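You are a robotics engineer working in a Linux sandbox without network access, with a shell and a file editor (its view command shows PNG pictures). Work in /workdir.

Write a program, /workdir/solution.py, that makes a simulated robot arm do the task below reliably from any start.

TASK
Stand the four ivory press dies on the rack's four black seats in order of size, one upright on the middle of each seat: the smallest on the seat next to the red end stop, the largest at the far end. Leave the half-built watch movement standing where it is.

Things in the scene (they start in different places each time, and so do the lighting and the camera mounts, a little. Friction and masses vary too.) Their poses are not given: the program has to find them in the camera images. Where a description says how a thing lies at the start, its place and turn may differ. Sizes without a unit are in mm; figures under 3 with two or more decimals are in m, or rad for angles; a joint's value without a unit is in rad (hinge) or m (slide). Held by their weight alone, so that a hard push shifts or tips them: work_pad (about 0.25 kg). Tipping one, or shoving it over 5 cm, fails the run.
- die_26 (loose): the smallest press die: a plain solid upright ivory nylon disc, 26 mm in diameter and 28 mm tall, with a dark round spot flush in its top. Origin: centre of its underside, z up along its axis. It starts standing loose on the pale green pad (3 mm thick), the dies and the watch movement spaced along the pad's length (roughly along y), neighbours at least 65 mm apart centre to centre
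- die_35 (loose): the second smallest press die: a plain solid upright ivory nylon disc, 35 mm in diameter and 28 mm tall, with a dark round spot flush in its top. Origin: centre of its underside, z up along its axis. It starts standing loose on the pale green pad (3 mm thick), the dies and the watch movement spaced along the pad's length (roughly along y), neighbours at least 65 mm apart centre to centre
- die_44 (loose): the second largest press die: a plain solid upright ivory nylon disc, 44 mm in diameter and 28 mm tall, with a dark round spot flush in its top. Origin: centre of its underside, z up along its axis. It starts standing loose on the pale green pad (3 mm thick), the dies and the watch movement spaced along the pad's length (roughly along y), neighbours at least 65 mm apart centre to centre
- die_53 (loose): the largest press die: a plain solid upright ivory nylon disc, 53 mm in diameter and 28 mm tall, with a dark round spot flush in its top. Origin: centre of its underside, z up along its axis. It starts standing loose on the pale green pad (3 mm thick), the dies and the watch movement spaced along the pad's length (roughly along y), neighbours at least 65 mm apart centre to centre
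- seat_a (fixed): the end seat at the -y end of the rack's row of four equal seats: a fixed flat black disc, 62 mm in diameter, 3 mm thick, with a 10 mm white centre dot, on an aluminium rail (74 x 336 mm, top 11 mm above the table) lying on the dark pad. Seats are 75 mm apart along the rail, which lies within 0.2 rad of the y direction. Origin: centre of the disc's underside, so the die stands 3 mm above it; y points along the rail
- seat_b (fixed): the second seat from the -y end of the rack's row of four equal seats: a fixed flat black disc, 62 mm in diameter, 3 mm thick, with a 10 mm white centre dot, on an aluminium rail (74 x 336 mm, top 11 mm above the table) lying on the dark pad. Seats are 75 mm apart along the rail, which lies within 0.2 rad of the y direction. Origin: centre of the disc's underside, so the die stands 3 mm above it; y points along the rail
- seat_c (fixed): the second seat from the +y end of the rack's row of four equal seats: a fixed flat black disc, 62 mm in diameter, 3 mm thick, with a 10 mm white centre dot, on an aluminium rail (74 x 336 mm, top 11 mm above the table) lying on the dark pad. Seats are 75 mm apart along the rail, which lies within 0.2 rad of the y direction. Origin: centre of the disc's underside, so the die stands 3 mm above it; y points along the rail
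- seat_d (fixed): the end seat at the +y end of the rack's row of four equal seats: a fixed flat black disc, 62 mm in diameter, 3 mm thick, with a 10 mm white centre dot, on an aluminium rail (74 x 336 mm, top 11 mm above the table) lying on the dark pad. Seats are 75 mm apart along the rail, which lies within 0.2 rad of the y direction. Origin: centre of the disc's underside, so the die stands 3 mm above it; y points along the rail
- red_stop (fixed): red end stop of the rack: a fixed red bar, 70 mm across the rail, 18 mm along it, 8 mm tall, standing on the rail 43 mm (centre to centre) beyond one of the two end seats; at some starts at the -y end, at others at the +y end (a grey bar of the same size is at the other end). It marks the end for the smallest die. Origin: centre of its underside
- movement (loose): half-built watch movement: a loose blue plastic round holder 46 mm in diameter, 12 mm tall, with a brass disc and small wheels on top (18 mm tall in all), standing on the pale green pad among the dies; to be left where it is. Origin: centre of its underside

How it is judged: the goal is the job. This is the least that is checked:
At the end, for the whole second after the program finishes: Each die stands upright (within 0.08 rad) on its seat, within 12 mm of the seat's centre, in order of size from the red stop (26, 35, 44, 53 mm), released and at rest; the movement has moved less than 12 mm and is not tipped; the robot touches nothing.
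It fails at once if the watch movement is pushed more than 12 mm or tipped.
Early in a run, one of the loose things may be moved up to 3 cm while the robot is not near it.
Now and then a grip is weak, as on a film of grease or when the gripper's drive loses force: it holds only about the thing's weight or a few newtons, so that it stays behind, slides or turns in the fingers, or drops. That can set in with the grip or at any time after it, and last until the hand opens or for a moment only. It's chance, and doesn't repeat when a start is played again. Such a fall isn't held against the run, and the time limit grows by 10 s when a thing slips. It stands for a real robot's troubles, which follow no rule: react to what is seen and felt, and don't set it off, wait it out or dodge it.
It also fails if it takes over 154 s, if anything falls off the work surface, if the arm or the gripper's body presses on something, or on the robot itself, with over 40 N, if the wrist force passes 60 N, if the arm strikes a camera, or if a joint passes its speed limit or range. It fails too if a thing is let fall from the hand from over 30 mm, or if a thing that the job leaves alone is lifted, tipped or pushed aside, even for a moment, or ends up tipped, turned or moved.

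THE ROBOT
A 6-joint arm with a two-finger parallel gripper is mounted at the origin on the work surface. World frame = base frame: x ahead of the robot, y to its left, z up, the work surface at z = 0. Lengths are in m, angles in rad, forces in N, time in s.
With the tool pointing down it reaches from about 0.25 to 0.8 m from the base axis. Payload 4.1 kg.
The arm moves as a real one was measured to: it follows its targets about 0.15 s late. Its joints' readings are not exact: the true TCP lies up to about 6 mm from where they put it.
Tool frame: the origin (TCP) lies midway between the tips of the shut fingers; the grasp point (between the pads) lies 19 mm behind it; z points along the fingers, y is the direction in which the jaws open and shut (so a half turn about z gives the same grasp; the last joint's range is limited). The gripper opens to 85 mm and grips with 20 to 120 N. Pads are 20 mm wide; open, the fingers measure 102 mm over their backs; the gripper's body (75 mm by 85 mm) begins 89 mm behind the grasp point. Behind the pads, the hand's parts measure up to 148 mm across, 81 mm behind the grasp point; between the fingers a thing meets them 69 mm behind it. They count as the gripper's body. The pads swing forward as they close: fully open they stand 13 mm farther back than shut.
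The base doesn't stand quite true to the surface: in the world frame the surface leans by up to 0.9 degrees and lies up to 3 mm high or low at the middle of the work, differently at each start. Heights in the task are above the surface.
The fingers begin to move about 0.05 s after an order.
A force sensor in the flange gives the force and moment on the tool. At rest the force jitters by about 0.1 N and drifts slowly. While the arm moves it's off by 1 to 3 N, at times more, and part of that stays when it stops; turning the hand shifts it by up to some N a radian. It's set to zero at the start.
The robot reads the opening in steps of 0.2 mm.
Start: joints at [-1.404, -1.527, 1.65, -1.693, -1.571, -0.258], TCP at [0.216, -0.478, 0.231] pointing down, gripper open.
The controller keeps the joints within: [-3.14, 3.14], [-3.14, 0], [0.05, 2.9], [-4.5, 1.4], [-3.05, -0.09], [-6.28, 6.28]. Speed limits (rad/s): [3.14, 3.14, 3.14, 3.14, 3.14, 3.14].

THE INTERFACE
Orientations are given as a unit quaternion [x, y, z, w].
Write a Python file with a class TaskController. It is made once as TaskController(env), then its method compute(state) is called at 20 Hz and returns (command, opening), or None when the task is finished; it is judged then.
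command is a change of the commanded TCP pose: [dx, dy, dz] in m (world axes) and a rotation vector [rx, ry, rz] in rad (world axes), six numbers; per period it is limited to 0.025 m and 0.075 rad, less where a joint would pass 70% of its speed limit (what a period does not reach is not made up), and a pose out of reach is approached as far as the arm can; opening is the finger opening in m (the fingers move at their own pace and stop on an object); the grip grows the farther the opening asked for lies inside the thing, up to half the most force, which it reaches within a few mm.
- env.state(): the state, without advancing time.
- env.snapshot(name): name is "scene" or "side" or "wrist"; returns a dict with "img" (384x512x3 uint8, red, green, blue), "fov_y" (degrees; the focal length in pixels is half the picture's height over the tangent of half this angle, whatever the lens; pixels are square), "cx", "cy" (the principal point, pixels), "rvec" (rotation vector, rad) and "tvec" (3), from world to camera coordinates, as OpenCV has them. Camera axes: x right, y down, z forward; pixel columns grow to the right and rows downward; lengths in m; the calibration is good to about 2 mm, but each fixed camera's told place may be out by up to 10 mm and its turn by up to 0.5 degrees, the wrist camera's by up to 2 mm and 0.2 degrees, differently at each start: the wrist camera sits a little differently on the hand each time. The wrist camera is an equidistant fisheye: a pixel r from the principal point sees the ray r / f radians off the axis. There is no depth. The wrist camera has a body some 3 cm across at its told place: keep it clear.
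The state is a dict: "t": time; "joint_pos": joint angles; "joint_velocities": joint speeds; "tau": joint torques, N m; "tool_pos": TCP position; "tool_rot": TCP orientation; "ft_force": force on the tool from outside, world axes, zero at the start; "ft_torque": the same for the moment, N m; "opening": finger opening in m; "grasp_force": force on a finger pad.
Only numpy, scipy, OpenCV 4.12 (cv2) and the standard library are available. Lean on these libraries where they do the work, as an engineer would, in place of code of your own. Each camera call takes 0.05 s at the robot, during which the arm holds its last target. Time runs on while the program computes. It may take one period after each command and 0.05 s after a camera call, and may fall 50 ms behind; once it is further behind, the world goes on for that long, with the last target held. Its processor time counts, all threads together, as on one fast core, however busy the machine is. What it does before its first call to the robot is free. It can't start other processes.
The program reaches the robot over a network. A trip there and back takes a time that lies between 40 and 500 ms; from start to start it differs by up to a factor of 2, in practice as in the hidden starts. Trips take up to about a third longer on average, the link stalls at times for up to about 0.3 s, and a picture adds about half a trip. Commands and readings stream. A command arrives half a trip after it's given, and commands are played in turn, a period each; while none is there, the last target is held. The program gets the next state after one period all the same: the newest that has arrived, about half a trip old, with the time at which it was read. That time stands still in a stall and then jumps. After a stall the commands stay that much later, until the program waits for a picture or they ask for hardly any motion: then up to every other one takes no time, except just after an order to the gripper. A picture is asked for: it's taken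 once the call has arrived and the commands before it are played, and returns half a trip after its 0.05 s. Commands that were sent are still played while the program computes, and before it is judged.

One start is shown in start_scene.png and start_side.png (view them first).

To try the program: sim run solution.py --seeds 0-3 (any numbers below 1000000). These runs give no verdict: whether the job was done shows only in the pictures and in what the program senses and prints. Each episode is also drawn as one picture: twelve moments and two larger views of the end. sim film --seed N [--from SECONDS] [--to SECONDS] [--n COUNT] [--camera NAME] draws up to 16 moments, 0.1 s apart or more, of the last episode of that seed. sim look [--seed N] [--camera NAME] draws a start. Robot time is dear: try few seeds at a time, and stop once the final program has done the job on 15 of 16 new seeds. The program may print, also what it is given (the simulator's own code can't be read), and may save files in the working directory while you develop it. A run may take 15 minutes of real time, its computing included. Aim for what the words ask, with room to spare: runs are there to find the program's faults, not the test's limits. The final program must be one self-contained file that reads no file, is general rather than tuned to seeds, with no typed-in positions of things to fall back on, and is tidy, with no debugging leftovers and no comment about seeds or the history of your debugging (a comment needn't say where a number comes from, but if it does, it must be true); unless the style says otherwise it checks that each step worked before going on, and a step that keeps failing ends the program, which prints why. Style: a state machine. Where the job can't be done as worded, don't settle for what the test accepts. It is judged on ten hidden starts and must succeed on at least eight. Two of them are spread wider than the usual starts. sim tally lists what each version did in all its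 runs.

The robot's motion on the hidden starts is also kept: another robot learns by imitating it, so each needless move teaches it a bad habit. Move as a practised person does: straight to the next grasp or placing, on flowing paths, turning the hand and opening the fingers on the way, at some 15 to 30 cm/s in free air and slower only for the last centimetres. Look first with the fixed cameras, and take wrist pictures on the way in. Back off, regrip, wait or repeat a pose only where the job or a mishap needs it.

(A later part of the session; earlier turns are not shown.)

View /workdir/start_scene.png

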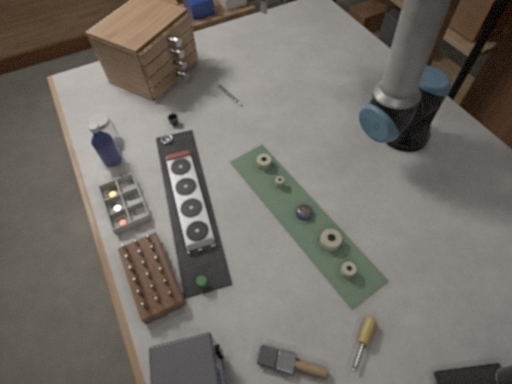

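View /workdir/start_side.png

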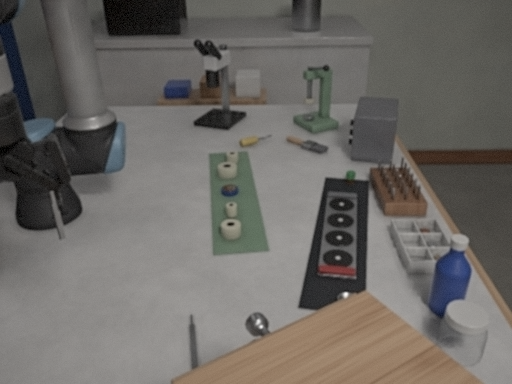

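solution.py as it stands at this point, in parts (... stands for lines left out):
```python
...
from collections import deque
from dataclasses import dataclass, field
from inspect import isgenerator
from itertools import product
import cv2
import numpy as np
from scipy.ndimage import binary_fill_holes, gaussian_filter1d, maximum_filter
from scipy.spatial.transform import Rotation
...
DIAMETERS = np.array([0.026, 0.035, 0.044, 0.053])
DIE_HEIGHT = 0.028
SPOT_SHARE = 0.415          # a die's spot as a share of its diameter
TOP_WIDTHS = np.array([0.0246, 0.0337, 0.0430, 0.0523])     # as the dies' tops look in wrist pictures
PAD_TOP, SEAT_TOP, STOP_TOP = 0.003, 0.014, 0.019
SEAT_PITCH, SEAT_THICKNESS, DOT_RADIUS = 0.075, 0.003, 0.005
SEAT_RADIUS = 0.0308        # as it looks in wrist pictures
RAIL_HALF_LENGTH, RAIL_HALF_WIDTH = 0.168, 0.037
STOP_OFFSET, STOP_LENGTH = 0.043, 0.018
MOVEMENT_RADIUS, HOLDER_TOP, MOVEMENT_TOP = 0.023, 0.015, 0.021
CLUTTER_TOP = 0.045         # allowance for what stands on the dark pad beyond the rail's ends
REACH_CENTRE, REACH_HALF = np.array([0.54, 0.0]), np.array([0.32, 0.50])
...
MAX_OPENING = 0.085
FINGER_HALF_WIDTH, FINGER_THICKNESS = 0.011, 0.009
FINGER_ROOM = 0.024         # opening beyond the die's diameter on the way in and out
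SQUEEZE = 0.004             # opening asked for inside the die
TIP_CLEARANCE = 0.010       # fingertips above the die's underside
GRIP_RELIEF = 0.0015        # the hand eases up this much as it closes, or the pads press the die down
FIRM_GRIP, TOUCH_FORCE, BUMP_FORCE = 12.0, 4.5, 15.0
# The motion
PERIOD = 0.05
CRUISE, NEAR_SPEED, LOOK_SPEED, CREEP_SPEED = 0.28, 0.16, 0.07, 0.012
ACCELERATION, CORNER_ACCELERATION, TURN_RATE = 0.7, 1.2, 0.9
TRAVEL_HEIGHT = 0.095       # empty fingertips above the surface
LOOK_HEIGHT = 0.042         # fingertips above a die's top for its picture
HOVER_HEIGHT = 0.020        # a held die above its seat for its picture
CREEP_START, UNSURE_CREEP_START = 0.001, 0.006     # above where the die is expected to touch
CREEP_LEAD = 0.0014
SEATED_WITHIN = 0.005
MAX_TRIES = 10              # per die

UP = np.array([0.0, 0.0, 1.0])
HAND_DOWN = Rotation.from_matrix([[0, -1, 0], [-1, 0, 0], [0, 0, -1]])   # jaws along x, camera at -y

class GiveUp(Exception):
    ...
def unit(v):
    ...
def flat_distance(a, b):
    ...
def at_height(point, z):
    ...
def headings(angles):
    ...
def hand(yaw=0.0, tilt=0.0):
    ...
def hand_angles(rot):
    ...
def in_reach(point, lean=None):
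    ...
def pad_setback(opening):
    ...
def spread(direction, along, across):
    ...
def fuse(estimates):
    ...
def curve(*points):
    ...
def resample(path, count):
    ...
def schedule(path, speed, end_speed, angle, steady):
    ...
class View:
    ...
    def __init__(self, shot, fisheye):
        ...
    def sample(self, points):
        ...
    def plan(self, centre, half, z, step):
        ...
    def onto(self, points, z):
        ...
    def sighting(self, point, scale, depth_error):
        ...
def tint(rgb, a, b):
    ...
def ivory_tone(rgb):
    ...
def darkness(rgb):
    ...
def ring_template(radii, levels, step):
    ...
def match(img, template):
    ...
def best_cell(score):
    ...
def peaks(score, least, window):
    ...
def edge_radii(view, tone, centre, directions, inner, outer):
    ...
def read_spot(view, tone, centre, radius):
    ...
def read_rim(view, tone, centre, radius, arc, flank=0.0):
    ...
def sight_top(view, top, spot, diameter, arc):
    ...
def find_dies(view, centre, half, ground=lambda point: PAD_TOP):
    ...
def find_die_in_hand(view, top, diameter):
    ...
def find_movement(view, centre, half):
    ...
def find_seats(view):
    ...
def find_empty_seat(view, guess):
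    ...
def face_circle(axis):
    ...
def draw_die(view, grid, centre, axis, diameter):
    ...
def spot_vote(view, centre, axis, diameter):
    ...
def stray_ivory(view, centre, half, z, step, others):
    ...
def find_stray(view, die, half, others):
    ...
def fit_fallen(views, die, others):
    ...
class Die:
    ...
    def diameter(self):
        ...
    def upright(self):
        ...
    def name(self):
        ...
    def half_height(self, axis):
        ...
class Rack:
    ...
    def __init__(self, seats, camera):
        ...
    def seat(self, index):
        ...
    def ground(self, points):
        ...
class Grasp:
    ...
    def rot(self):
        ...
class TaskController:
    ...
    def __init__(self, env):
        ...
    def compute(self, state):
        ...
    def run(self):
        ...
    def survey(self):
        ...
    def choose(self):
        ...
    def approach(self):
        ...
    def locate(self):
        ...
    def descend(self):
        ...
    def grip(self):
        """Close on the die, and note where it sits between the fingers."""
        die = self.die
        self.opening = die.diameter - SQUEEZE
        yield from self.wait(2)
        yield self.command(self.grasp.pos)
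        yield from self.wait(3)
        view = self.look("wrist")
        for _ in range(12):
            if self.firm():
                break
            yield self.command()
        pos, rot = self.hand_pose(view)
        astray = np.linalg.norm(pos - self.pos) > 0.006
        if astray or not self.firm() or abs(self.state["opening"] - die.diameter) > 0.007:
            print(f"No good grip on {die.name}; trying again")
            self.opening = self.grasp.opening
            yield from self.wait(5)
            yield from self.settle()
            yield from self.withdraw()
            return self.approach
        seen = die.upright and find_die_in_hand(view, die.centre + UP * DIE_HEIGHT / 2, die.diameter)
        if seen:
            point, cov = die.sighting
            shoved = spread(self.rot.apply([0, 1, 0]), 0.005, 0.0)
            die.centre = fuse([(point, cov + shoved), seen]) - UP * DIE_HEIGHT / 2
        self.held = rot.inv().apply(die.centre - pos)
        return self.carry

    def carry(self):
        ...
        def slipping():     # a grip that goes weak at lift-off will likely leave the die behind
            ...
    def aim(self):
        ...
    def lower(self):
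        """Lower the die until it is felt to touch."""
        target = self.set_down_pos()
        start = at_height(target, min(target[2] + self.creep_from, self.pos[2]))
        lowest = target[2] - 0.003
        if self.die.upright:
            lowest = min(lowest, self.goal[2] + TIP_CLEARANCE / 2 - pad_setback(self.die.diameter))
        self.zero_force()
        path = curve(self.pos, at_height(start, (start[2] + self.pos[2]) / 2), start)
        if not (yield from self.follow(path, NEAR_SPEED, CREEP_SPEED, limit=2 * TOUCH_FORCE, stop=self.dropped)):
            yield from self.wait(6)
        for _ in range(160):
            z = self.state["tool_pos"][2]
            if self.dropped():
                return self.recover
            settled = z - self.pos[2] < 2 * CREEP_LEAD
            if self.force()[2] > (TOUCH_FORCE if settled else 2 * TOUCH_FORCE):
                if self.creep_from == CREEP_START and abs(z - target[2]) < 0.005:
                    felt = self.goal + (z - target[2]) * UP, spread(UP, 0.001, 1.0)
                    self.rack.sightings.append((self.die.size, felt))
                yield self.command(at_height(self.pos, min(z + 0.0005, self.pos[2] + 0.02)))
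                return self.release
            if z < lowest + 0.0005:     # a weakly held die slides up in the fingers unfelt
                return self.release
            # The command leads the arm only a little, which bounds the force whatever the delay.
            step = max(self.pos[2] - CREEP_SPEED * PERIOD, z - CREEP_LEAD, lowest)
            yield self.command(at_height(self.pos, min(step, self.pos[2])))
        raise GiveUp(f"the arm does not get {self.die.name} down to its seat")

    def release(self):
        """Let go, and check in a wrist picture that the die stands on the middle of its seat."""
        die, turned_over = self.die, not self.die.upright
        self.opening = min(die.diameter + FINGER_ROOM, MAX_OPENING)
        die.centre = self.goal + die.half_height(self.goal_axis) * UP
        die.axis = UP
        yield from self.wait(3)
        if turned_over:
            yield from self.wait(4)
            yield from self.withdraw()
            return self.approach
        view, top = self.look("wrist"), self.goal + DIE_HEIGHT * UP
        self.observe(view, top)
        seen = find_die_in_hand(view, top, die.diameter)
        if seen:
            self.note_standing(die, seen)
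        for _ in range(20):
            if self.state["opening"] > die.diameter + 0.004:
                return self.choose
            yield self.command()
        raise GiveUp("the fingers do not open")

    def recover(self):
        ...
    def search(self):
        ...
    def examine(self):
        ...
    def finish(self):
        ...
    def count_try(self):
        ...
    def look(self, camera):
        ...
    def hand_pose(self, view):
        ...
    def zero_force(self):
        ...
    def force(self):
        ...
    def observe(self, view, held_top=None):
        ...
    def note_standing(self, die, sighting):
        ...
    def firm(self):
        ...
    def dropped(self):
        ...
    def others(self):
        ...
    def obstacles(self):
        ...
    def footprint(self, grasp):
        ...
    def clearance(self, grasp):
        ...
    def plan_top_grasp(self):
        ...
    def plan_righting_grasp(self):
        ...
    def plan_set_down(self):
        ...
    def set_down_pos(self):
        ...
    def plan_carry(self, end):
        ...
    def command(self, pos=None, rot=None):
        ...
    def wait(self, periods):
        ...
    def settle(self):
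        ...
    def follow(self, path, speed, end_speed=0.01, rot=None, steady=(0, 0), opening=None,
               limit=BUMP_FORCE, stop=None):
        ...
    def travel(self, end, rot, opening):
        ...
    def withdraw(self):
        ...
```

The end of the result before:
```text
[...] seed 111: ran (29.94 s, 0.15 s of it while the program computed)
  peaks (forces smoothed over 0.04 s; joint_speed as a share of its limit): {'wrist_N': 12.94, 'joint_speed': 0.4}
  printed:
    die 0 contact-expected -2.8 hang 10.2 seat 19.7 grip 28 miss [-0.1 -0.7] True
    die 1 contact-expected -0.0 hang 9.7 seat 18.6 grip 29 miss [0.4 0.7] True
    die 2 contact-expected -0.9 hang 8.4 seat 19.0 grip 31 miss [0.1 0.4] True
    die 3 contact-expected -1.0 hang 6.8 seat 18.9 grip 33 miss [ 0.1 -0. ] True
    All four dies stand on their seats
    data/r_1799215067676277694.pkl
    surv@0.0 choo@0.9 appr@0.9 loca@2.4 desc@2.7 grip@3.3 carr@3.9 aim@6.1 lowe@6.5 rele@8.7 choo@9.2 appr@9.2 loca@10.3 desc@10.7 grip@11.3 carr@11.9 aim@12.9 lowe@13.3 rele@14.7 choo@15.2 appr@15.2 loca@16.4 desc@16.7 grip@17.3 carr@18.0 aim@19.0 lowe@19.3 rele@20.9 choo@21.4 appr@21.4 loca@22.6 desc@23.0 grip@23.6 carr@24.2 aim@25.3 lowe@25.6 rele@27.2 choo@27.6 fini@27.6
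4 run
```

```bash
cd /workdir; cat > pl.py <<'E'
from solution import *
import pickle,sys
rows=[]
for f in sys.argv[1:]:
    log,pics=pickle.load(open(f,'rb'));P=np.array([l[0]['tool_pos'] for l in log]);t=np.array([l[0]['t'] for l in log])
    k=np.r_[True,np.diff(t)>.01];P,t=P[k],t[k];G=np.array([l[0]['grasp_force'] for l in log])[k]
    img,g=View(pics[1][2],False).plan(REACH_CENTRE,REACH_HALF,.03,.0018);img=np.clip(img*150,0,255).astype('u1')
    Q=((P[:,:2]-g[0,0,:2])/.0018).astype(int)
    for i in range(len(Q)-1):cv2.line(img,tuple(Q[i]),tuple(Q[i+1]),(255,0,0) if G[i]>.3 else (0,0,255),1,cv2.LINE_AA)
    c=np.full((img.shape[0],1500,3),255,'u1');v=np.linalg.norm(np.diff(P,axis=0),axis=1)/np.diff(t)
    for y,col,o,tt in((v*800,(255,0,0),270,t[1:]),(P[:,2]*1500,(0,0,255),550,t)):
        cv2.polylines(c,[np.int32(np.c_[tt*48,o-y])],False,col,1,cv2.LINE_AA);cv2.line(c,(0,o),(1500,o),(0,0,0))
    rows.append(np.hstack([img,c]))
cv2.imwrite('pics/f.png',np.vstack(rows)[...,::-1])
E
python3 pl.py data/r_1799215070586818886.pkl data/r_1799215066000405855.pkl data/r_1799215067676277694.pkl
```

View /workdir/pics/f.png

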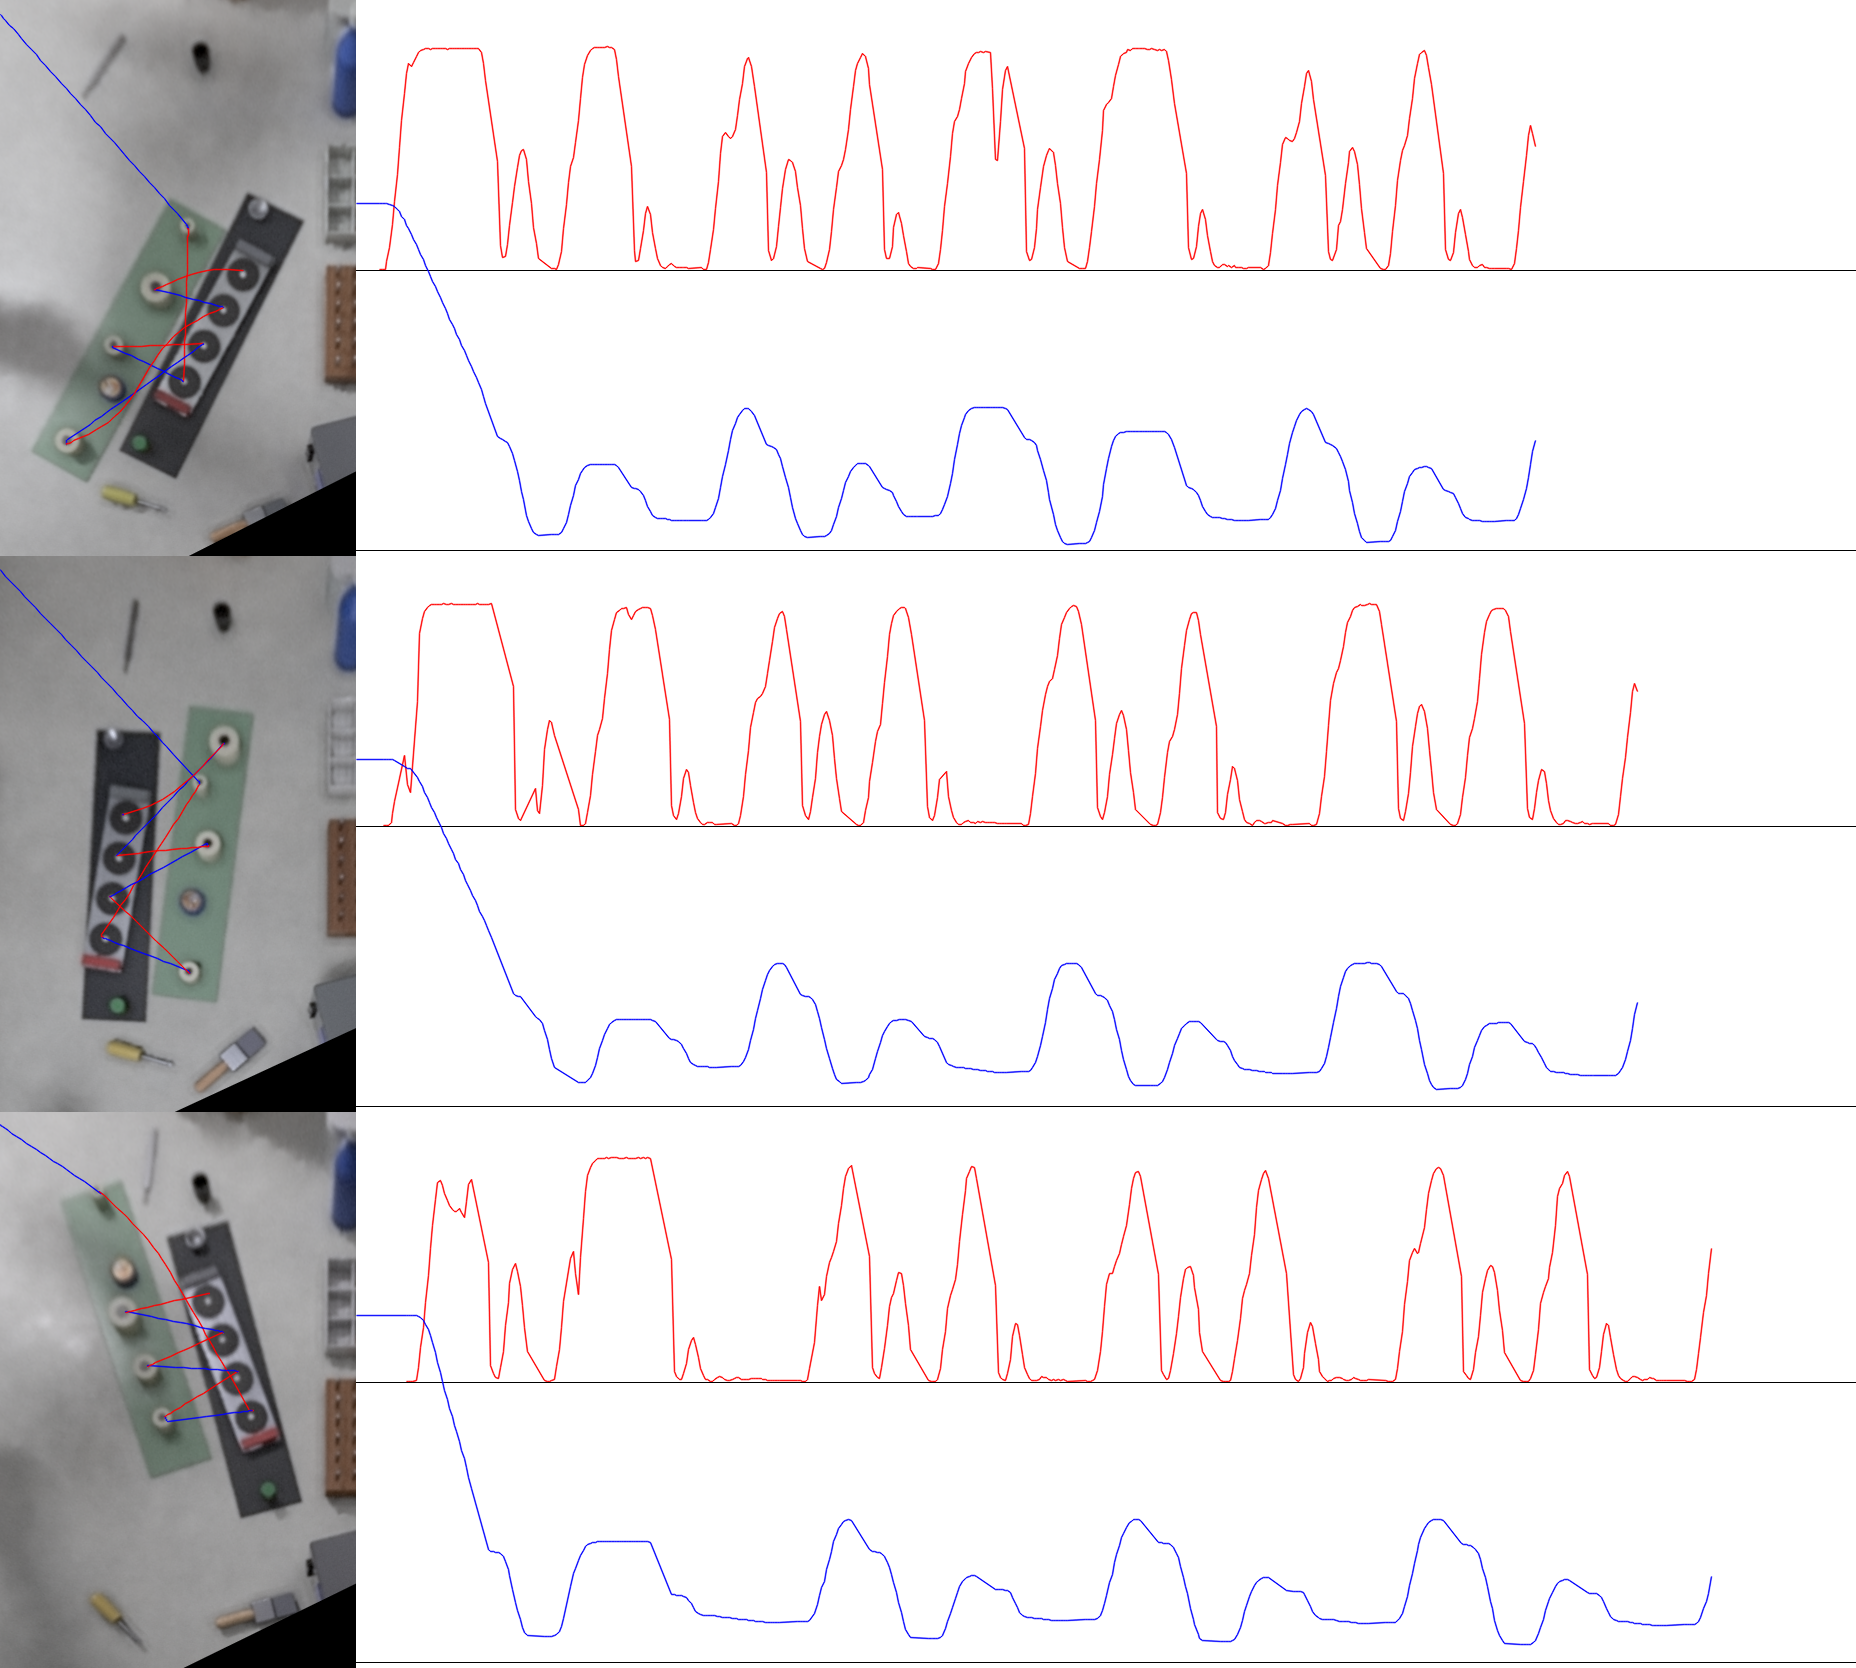

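```bash
cd /workdir; cat > e7.py <<'E'
exec(open('ed.py').read())
rep("CREEP_START, UNSURE_CREEP_START = 0.001, 0.006     # above where the die is expected to touch\nCREEP_LEAD = 0.0014",
    "CREEP_START, UNSURE_CREEP_START = 0.0004, 0.006    # above where the die is expected to touch\nCREEP_LEAD, CREEP_DEPTH = 0.0016, 0.003")
rep('''        lowest = target[2] - 0.003
        if self.die.upright:
''','''        sure = self.creep_from == CREEP_START
        lowest = target[2] - CREEP_DEPTH
        if self.die.upright and not sure:
''')
rep("if self.creep_from == CREEP_START and abs(z - target[2]) < 0.005:","if sure and abs(z - target[2]) < 0.005:")
rep('''            if z < lowest + 0.0005:     # a weakly held die slides up in the fingers unfelt
''','''            # A weakly held die slides up in the fingers unfelt; the picture after letting go decides.
            if z < (lowest if self.firm() else target[2] - 0.001) + 0.0005:
''')
rep('"""Lower the die until it is felt to touch."""','"""Lower the die until it is felt to touch, or is a little past where it should have."""')
rep('''        yield from self.wait(3)
        if turned_over:
            yield from self.wait(4)''','''        yield from self.wait(2)
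        if turned_over:
            yield from self.wait(5)''')
save()
E
python3 e7.py; sed -n '1,60p;158,200p' solution.py; sed -n '/    def count_try/,$p' solution.py; awk 'length>120{print FILENAME": "FNR}' solution.py; python3 -m pyflakes solution.py 2>&1 | head; for w in $(grep -o '^[A-Z_, ]* =' solution.py | tr -d ',='); do [ $(grep -c "\b$w\b" solution.py) -lt 2 ] && echo unused $w; done
```

```text
"""Stand four press dies on the rack's seats in order of size.

A state machine. The fixed cameras give the layout, the wrist camera corrects each
grasp and placing on the way in, and the force sensor ends each set-down.

    survey -> choose -> approach -> locate -> descend -> grip -> carry -> aim
           -> lower -> release -> choose ... -> finish

A die that slips goes through `recover`, one that is not seen standing through
`search` and `examine`. Lengths are in m, angles in rad, forces in N.
"""
from collections import deque
from dataclasses import dataclass, field
from inspect import isgenerator
from itertools import product

import cv2
import numpy as np
from scipy.ndimage import binary_fill_holes, gaussian_filter1d, maximum_filter
from scipy.spatial.transform import Rotation

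# The things
DIAMETERS = np.array([0.026, 0.035, 0.044, 0.053])
DIE_HEIGHT = 0.028
SPOT_SHARE = 0.415          # a die's spot as a share of its diameter
TOP_WIDTHS = np.array([0.0246, 0.0337, 0.0430, 0.0523])     # as the dies' tops look in wrist pictures
PAD_TOP, SEAT_TOP, STOP_TOP = 0.003, 0.014, 0.019
SEAT_PITCH, SEAT_THICKNESS, DOT_RADIUS = 0.075, 0.003, 0.005
SEAT_RADIUS = 0.0308        # as it looks in wrist pictures
RAIL_HALF_LENGTH, RAIL_HALF_WIDTH = 0.168, 0.037
STOP_OFFSET, STOP_LENGTH = 0.043, 0.018
MOVEMENT_RADIUS, HOLDER_TOP, MOVEMENT_TOP = 0.023, 0.015, 0.021
CLUTTER_TOP = 0.045         # allowance for what stands on the dark pad beyond the rail's ends
REACH_CENTRE, REACH_HALF = np.array([0.54, 0.0]), np.array([0.32, 0.50])

# The hand
MAX_OPENING = 0.085
FINGER_HALF_WIDTH, FINGER_THICKNESS = 0.011, 0.009
FINGER_ROOM = 0.024         # opening beyond the die's diameter on the way in and out
SQUEEZE = 0.004             # opening asked for inside the die
TIP_CLEARANCE = 0.010       # fingertips above the die's underside
GRIP_RELIEF = 0.0015        # the hand eases up this much as it closes, or the pads press the die down
FIRM_GRIP, TOUCH_FORCE, BUMP_FORCE = 12.0, 4.5, 15.0

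# The motion
PERIOD = 0.05
CRUISE, NEAR_SPEED, LOOK_SPEED, CREEP_SPEED = 0.28, 0.16, 0.07, 0.012
ACCELERATION, CORNER_ACCELERATION, TURN_RATE = 0.7, 1.2, 0.9
TRAVEL_HEIGHT = 0.095       # empty fingertips above the surface
LOOK_HEIGHT = 0.042         # fingertips above a die's top for its picture
HOVER_HEIGHT = 0.020        # a held die above its seat for its picture
CREEP_START, UNSURE_CREEP_START = 0.0004, 0.006    # above where the die is expected to touch
CREEP_LEAD, CREEP_DEPTH = 0.0016, 0.003
SEATED_WITHIN = 0.005
MAX_TRIES = 10              # per die

UP = np.array([0.0, 0.0, 1.0])
HAND_DOWN = Rotation.from_matrix([[0, -1, 0], [-1, 0, 0], [0, 0, -1]])   # jaws along x, camera at -y


    return np.stack([np.interp(ticks, t, c) for c in points.T], 1), np.interp(ticks, t, turned)


# ---------------------------------------------------------------- vision

class View:
    """A calibrated picture, scaled so that the grey table is white with brightness 1."""

    def __init__(self, shot, fisheye):
        self.rot = Rotation.from_rotvec(shot["rvec"])
        self.origin = -self.rot.inv().apply(shot["tvec"])
        self.focal = shot["img"].shape[0] / 2 / np.tan(np.radians(shot["fov_y"]) / 2)
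        self.principal = np.array([shot["cx"], shot["cy"]])
        self.fisheye = fisheye
        self.img = shot["img"].astype(np.float32)
        table = self.img[::6, ::6] if fisheye else self.plan(REACH_CENTRE, 0.7 * REACH_HALF, 0.0, 0.01)[0]
        rgb = table.reshape(-1, 3) + 1
        grey = rgb[np.ptp(rgb, axis=1) < 0.2 * rgb.mean(1)]
        self.img /= np.median(grey[grey.sum(1) > 0.6 * np.percentile(grey.sum(1), 90)], axis=0)

    def sample(self, points):
        """The colours at a 2-D array of world points; black outside the picture."""
        q = (points - self.origin) @ self.rot.as_matrix().T
        r = np.hypot(q[..., 0], q[..., 1]) + 1e-9
        scale = np.arctan2(r, q[..., 2]) / r if self.fisheye else 1 / np.maximum(q[..., 2], 1e-3)
        pixels = self.focal * q[..., :2] * scale[..., None] + self.principal
        return cv2.remap(self.img, pixels.astype(np.float32), None, cv2.INTER_LINEAR)

    def plan(self, centre, half, z, step):
        """The picture laid onto a level plane, and the world point of each of its cells."""
        xs, ys = (np.arange(c - h, c + h, step) for c, h in zip(centre, np.broadcast_to(half, 2)))
        grid = np.stack(np.meshgrid(xs, ys, [z]), -1)[:, :, 0]
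        return self.sample(grid), grid

    def onto(self, points, z):
        """Where the rays through the points meet the level plane at z."""
        rays = points - self.origin
        return self.origin + rays * (z - self.origin[2]) / rays[..., 2:]

    def sighting(self, point, scale, depth_error):
        """(point, covariance) of a thing that looks `scale` times its size when taken to be at `point`."""
        ray = (point - self.origin) / scale
        return self.origin + ray, spread(unit(ray), depth_error, 0.0002 + 0.04 * (ray[:2] @ ray[:2]))
    def count_try(self):
        self.die.tries += 1
        if self.die.tries > MAX_TRIES:
            raise GiveUp(f"{self.die.name} is not on its seat after {MAX_TRIES} tries")

    # -- sensing

    def look(self, camera):
        view = View(self.env.snapshot(camera), fisheye=camera == "wrist")
        self.state = self.env.state()
        return view

    def hand_pose(self, view):
        """The TCP's position and turn when this wrist picture was taken."""
        rot = (self.mount[0] * view.rot).inv()
        return view.origin - rot.apply(self.mount[1]), rot

    def zero_force(self):
        self.free_force = np.median(self.forces, axis=0)

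    def force(self):
        return self.state["ft_force"] - self.free_force

    def observe(self, view, held_top=None):
        """Update the scene from a wrist picture; returns the dies seen standing."""
        for index in range(4):
            guess = self.rack.seat(index)
            sighting = flat_distance(guess, view.origin) < 0.2 and find_empty_seat(view, guess)
            if sighting:
                self.rack.sightings.append((index, sighting))
        movement = find_movement(view, self.pos[:2], 0.15)
        if movement is not None:
            self.movement = movement
        seen = []
        for size, sighting in find_dies(view, self.pos[:2], 0.15, self.rack.ground).items():
            die, point = self.dies[size], sighting[0]
            if held_top is not None:    # a die in the hand would be taken for a larger one standing below
                if die is self.die or flat_distance(view.onto(point, held_top[2]), held_top) < 0.025:
                    continue
            self.note_standing(die, sighting)
            seen.append(die)
        return seen

    def note_standing(self, die, sighting):
        point = sighting[0]
        resting = at_height(point, self.rack.ground(point) + DIE_HEIGHT), spread(UP, 0.005, 1.0)
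        die.centre = fuse([sighting, resting]) - UP * DIE_HEIGHT / 2
        die.axis, die.sighting = UP, sighting
        miss = flat_distance(die.centre, self.rack.seat(die.size))
        die.seated = bool(miss < SEATED_WITHIN + (0.003 if die.seated else 0))

    def firm(self):
        return self.state["grasp_force"] > FIRM_GRIP

    def dropped(self):
        """Whether the fingers have closed on nothing."""
        return self.state["opening"] < self.opening + 0.001 and self.state["grasp_force"] < 1.0

    def others(self):
        return [die for die in self.dies if die is not self.die]

    def obstacles(self):
        """The other loose things, as (centre, radius, height of the top)."""
        things = [(die.centre, die.diameter / 2, die.centre[2] + DIE_HEIGHT / 2) for die in self.others()]
        if self.movement is not None:
            things.append((self.movement, MOVEMENT_RADIUS, MOVEMENT_TOP))
        return things

    # -- planning

    def footprint(self, grasp):
        """Points that the fingers cover as they come down and close."""
        reach = np.linspace(self.die.diameter / 2, grasp.opening / 2 + FINGER_THICKNESS, 4)
        points = product(FINGER_HALF_WIDTH * np.array([-1, 0, 1]), np.r_[reach, -reach], (0, -0.02))
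        return grasp.pos + grasp.rot.apply(list(points))

    def clearance(self, grasp):
        points = self.footprint(grasp)
        return min(flat_distance(points, centre).min() - radius for centre, radius, _ in self.obstacles())

    def plan_top_grasp(self):
        """The grasp from above, turned and narrowed only as far as the neighbours demand."""
        die = self.die
        underside = die.centre[2] - DIE_HEIGHT / 2
        near_rack = abs((die.centre - self.rack.seat(1.5)) @ self.rack.across) < RAIL_HALF_WIDTH + 0.055
        best, best_cost = None, np.inf
        for room, turn in product((FINGER_ROOM, 0.014), sorted(np.radians(np.arange(-90, 91, 15)), key=abs)):
            grasp = Grasp(die.centre, min(die.diameter + room, MAX_OPENING), self.rack.yaw + turn)
            tips = underside + TIP_CLEARANCE
            if near_rack:
                tips = max(tips, self.rack.ground(self.footprint(grasp)).max() + 0.006)
            grasp.pos = at_height(die.centre, tips - pad_setback(die.diameter))
            trouble = max(0.010 - self.clearance(grasp), 0) + 0.5 * (tips - underside - TIP_CLEARANCE)
            cost = trouble + 0.001 * abs(turn) + 0.3 * (FINGER_ROOM - room)
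            if cost < best_cost:
                best, best_cost = grasp, cost
            if best_cost < 0.0005:
                break
        return best

    def plan_righting_grasp(self):
        """A grasp slanted by 45 degrees, from which a quarter turn about the jaws rights a lying die.

        A die that stands on its spot takes two such turns. One whose spot faces where the
        hand cannot lean is taken from above, to be laid down a better way round first.
        """
        die = self.die
        lying = abs(die.axis[2]) < 0.5
        grasps = []
        for lean in [die.axis] if lying else headings(np.pi / 2 + np.arange(8) * np.pi / 4):
            side = 1 if lean[1] < 0 else -1
            tilt = side * np.pi / 4 if in_reach(die.centre, lean) else 0.0
            grasp = Grasp(die.centre, min(die.diameter + FINGER_ROOM, MAX_OPENING),
                          np.arctan2(side * lean[0], -side * lean[1]), tilt)
            depth = 0.002 if tilt else 0.008        # of the fingertips past the die's centre
            grasp.pos = die.centre + (depth + pad_setback(die.diameter)) * grasp.rot.apply(UP)
            lowest = die.centre[2] - depth * np.cos(tilt) - FINGER_HALF_WIDTH * abs(np.sin(tilt))
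            grasp.pos[2] += max(self.rack.ground(self.footprint(grasp)).max() + 0.005 - lowest, 0)
            grasps.append(grasp)
        return max(grasps, key=lambda grasp: (grasp.tilt != 0, min(self.clearance(grasp), 0.01)))

    def plan_set_down(self):
        """Choose the place, the hand's turn and the die's axis for setting down."""
        die, grasp = self.die, self.grasp
        self.goal, self.goal_rot, self.goal_axis = self.rack.seat(die.size), hand(self.rack.yaw), UP
        if die.upright:
            return
        for yaw in (self.rack.yaw, self.rack.yaw - np.copysign(np.pi - 0.05, self.rack.yaw)):
            self.goal_rot = hand(yaw, -grasp.tilt)
            self.goal_axis = (self.goal_rot * grasp.rot.inv()).apply(die.axis)
            lean = unit(at_height(-self.goal_rot.apply(UP), 0)) if grasp.tilt else self.goal_axis
            if in_reach(self.goal, lean):
                return

    def set_down_pos(self):
        """The TCP position at which the held die rests on its goal."""
        return self.goal + self.die.half_height(self.goal_axis) * UP - self.goal_rot.apply(self.held)

    def plan_carry(self, end):
        """A low, short path to `end` that passes beside the loose things rather than over them."""
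        die, rack = self.die, self.rack
        # Straight up at first, so that a die that stays behind is not dragged over.
        start = at_height(self.pos, max(self.pos[2], self.grasp.pos[2] + 0.018))
        hang = end[2] - HOVER_HEIGHT - self.goal[2]
        along = ((end - start) @ rack.along) * rack.along
        lane = start + ((end - start) @ rack.across) * rack.across / 2
        clutter = [(rack.seat(1.5) + d * rack.along, 0.05, CLUTTER_TOP) for d in (-0.28, -0.225, 0.225, 0.28)]
        things = self.obstacles() + clutter
        centres, radii, tops = (np.array(column) for column in zip(*things))
        loose = np.arange(len(things)) < len(things) - len(clutter)
        best, best_cost = None, np.inf
        heights = (0.048, 0.07, 0.095) if die.upright else (0.095,)
        for height, leave, enter in product(heights, (None, 0.0, 0.25), (None, 1.0, 0.75)):
            z = max(height + hang, start[2] + 0.01)
            corners = [start] + [lane + share * along for share in (leave, enter) if share is not None] + [end]
            path = curve(start, *[at_height(corner, z) for corner in corners], end)
            points, s = resample(path, 60)
            gap = flat_distance(points[:, None], centres) - radii - die.diameter / 2
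            crowding = np.clip(FINGER_THICKNESS + 0.008 - gap, 0, None)
            too_low = np.clip(tops + 0.012 - (points[:, 2:] - hang), 0, None)
            cost = s[-1] + 20 * np.minimum(crowding, too_low).max(0).sum() + 2 * crowding[:, loose].max(0).sum()
            if cost < best_cost:
                best, best_cost = path, cost
        return np.vstack([self.pos, best])

    # -- moving

    def command(self, pos=None, rot=None):
        """The command that moves the target to this pose; without one it holds still."""
        change = np.zeros(6)
        if pos is not None:
            change[:3], self.pos = pos - self.pos, pos
        if rot is not None:
            change[3:], self.rot = (rot * self.rot.inv()).as_rotvec(), rot
        return change, self.opening

    def wait(self, periods):
        for _ in range(periods):
            yield self.command()

    def settle(self):
        """Let the arm catch up. If it rests short of the target, it has met a limit: adopt its pose."""
        for _ in range(25):
            if np.linalg.norm(self.state["tool_pos"] - self.pos) < 0.002:
                return
            yield self.command()
        self.pos, self.rot = np.array(self.state["tool_pos"]), Rotation.from_quat(self.state["tool_rot"])

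    def follow(self, path, speed, end_speed=0.01, rot=None, steady=(0, 0), opening=None,
               limit=BUMP_FORCE, stop=None):
        """Move along a path; returns False if a resistance over `limit`, or stop(), cuts it short.

        The hand turns to `rot` and goes to `opening` once past the first steady[0] metres.
        """
        start, angles = self.pos, hand_angles(self.rot)
        turn = np.zeros(3) if rot is None else hand_angles(rot) - angles
        for pos, share in zip(*schedule(path, speed, end_speed, np.linalg.norm(turn), steady)):
            step = pos - self.pos
            if -self.force() @ step > limit * np.linalg.norm(step):
                yield self.command(self.pos + np.clip(self.state["tool_pos"] - self.pos, -0.014, 0.014))
                return False
            if stop and stop():
                for slowing in (0.75, 0.5, 0.25):
                    yield self.command(self.pos + slowing * at_height(step, max(step[2], 0)))
                return False
            if opening is not None and np.linalg.norm(pos - start) >= steady[0]:
                self.opening = opening
            yield self.command(pos, Rotation.from_euler("ZXY", angles + share * turn) * HAND_DOWN)
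        self.opening = self.opening if opening is None else opening
        return True

    def travel(self, end, rot, opening):
        """Move the empty hand to `end` in an arch over the things."""
        for _ in range(3):
            rise = np.clip(SEAT_TOP + DIE_HEIGHT + 0.006 - self.pos[2], 0, None)
            start = self.pos + rise * UP
            arch = min(TRAVEL_HEIGHT, end[2] + 0.25 * flat_distance(start, end))
            path = curve(start, at_height(start, max(start[2], arch)), at_height(end, max(end[2], arch)), end)
            if (yield from self.follow(np.vstack([self.pos, path]), CRUISE, LOOK_SPEED, rot, (rise, 0), opening)):
                return
            yield from self.withdraw()
        raise GiveUp("the hand keeps bumping into something")

    def withdraw(self):
        """Back the hand out along its fingers."""
        yield from self.follow(curve(self.pos, self.pos - 0.045 * self.rot.apply(UP)), NEAR_SPEED)
```

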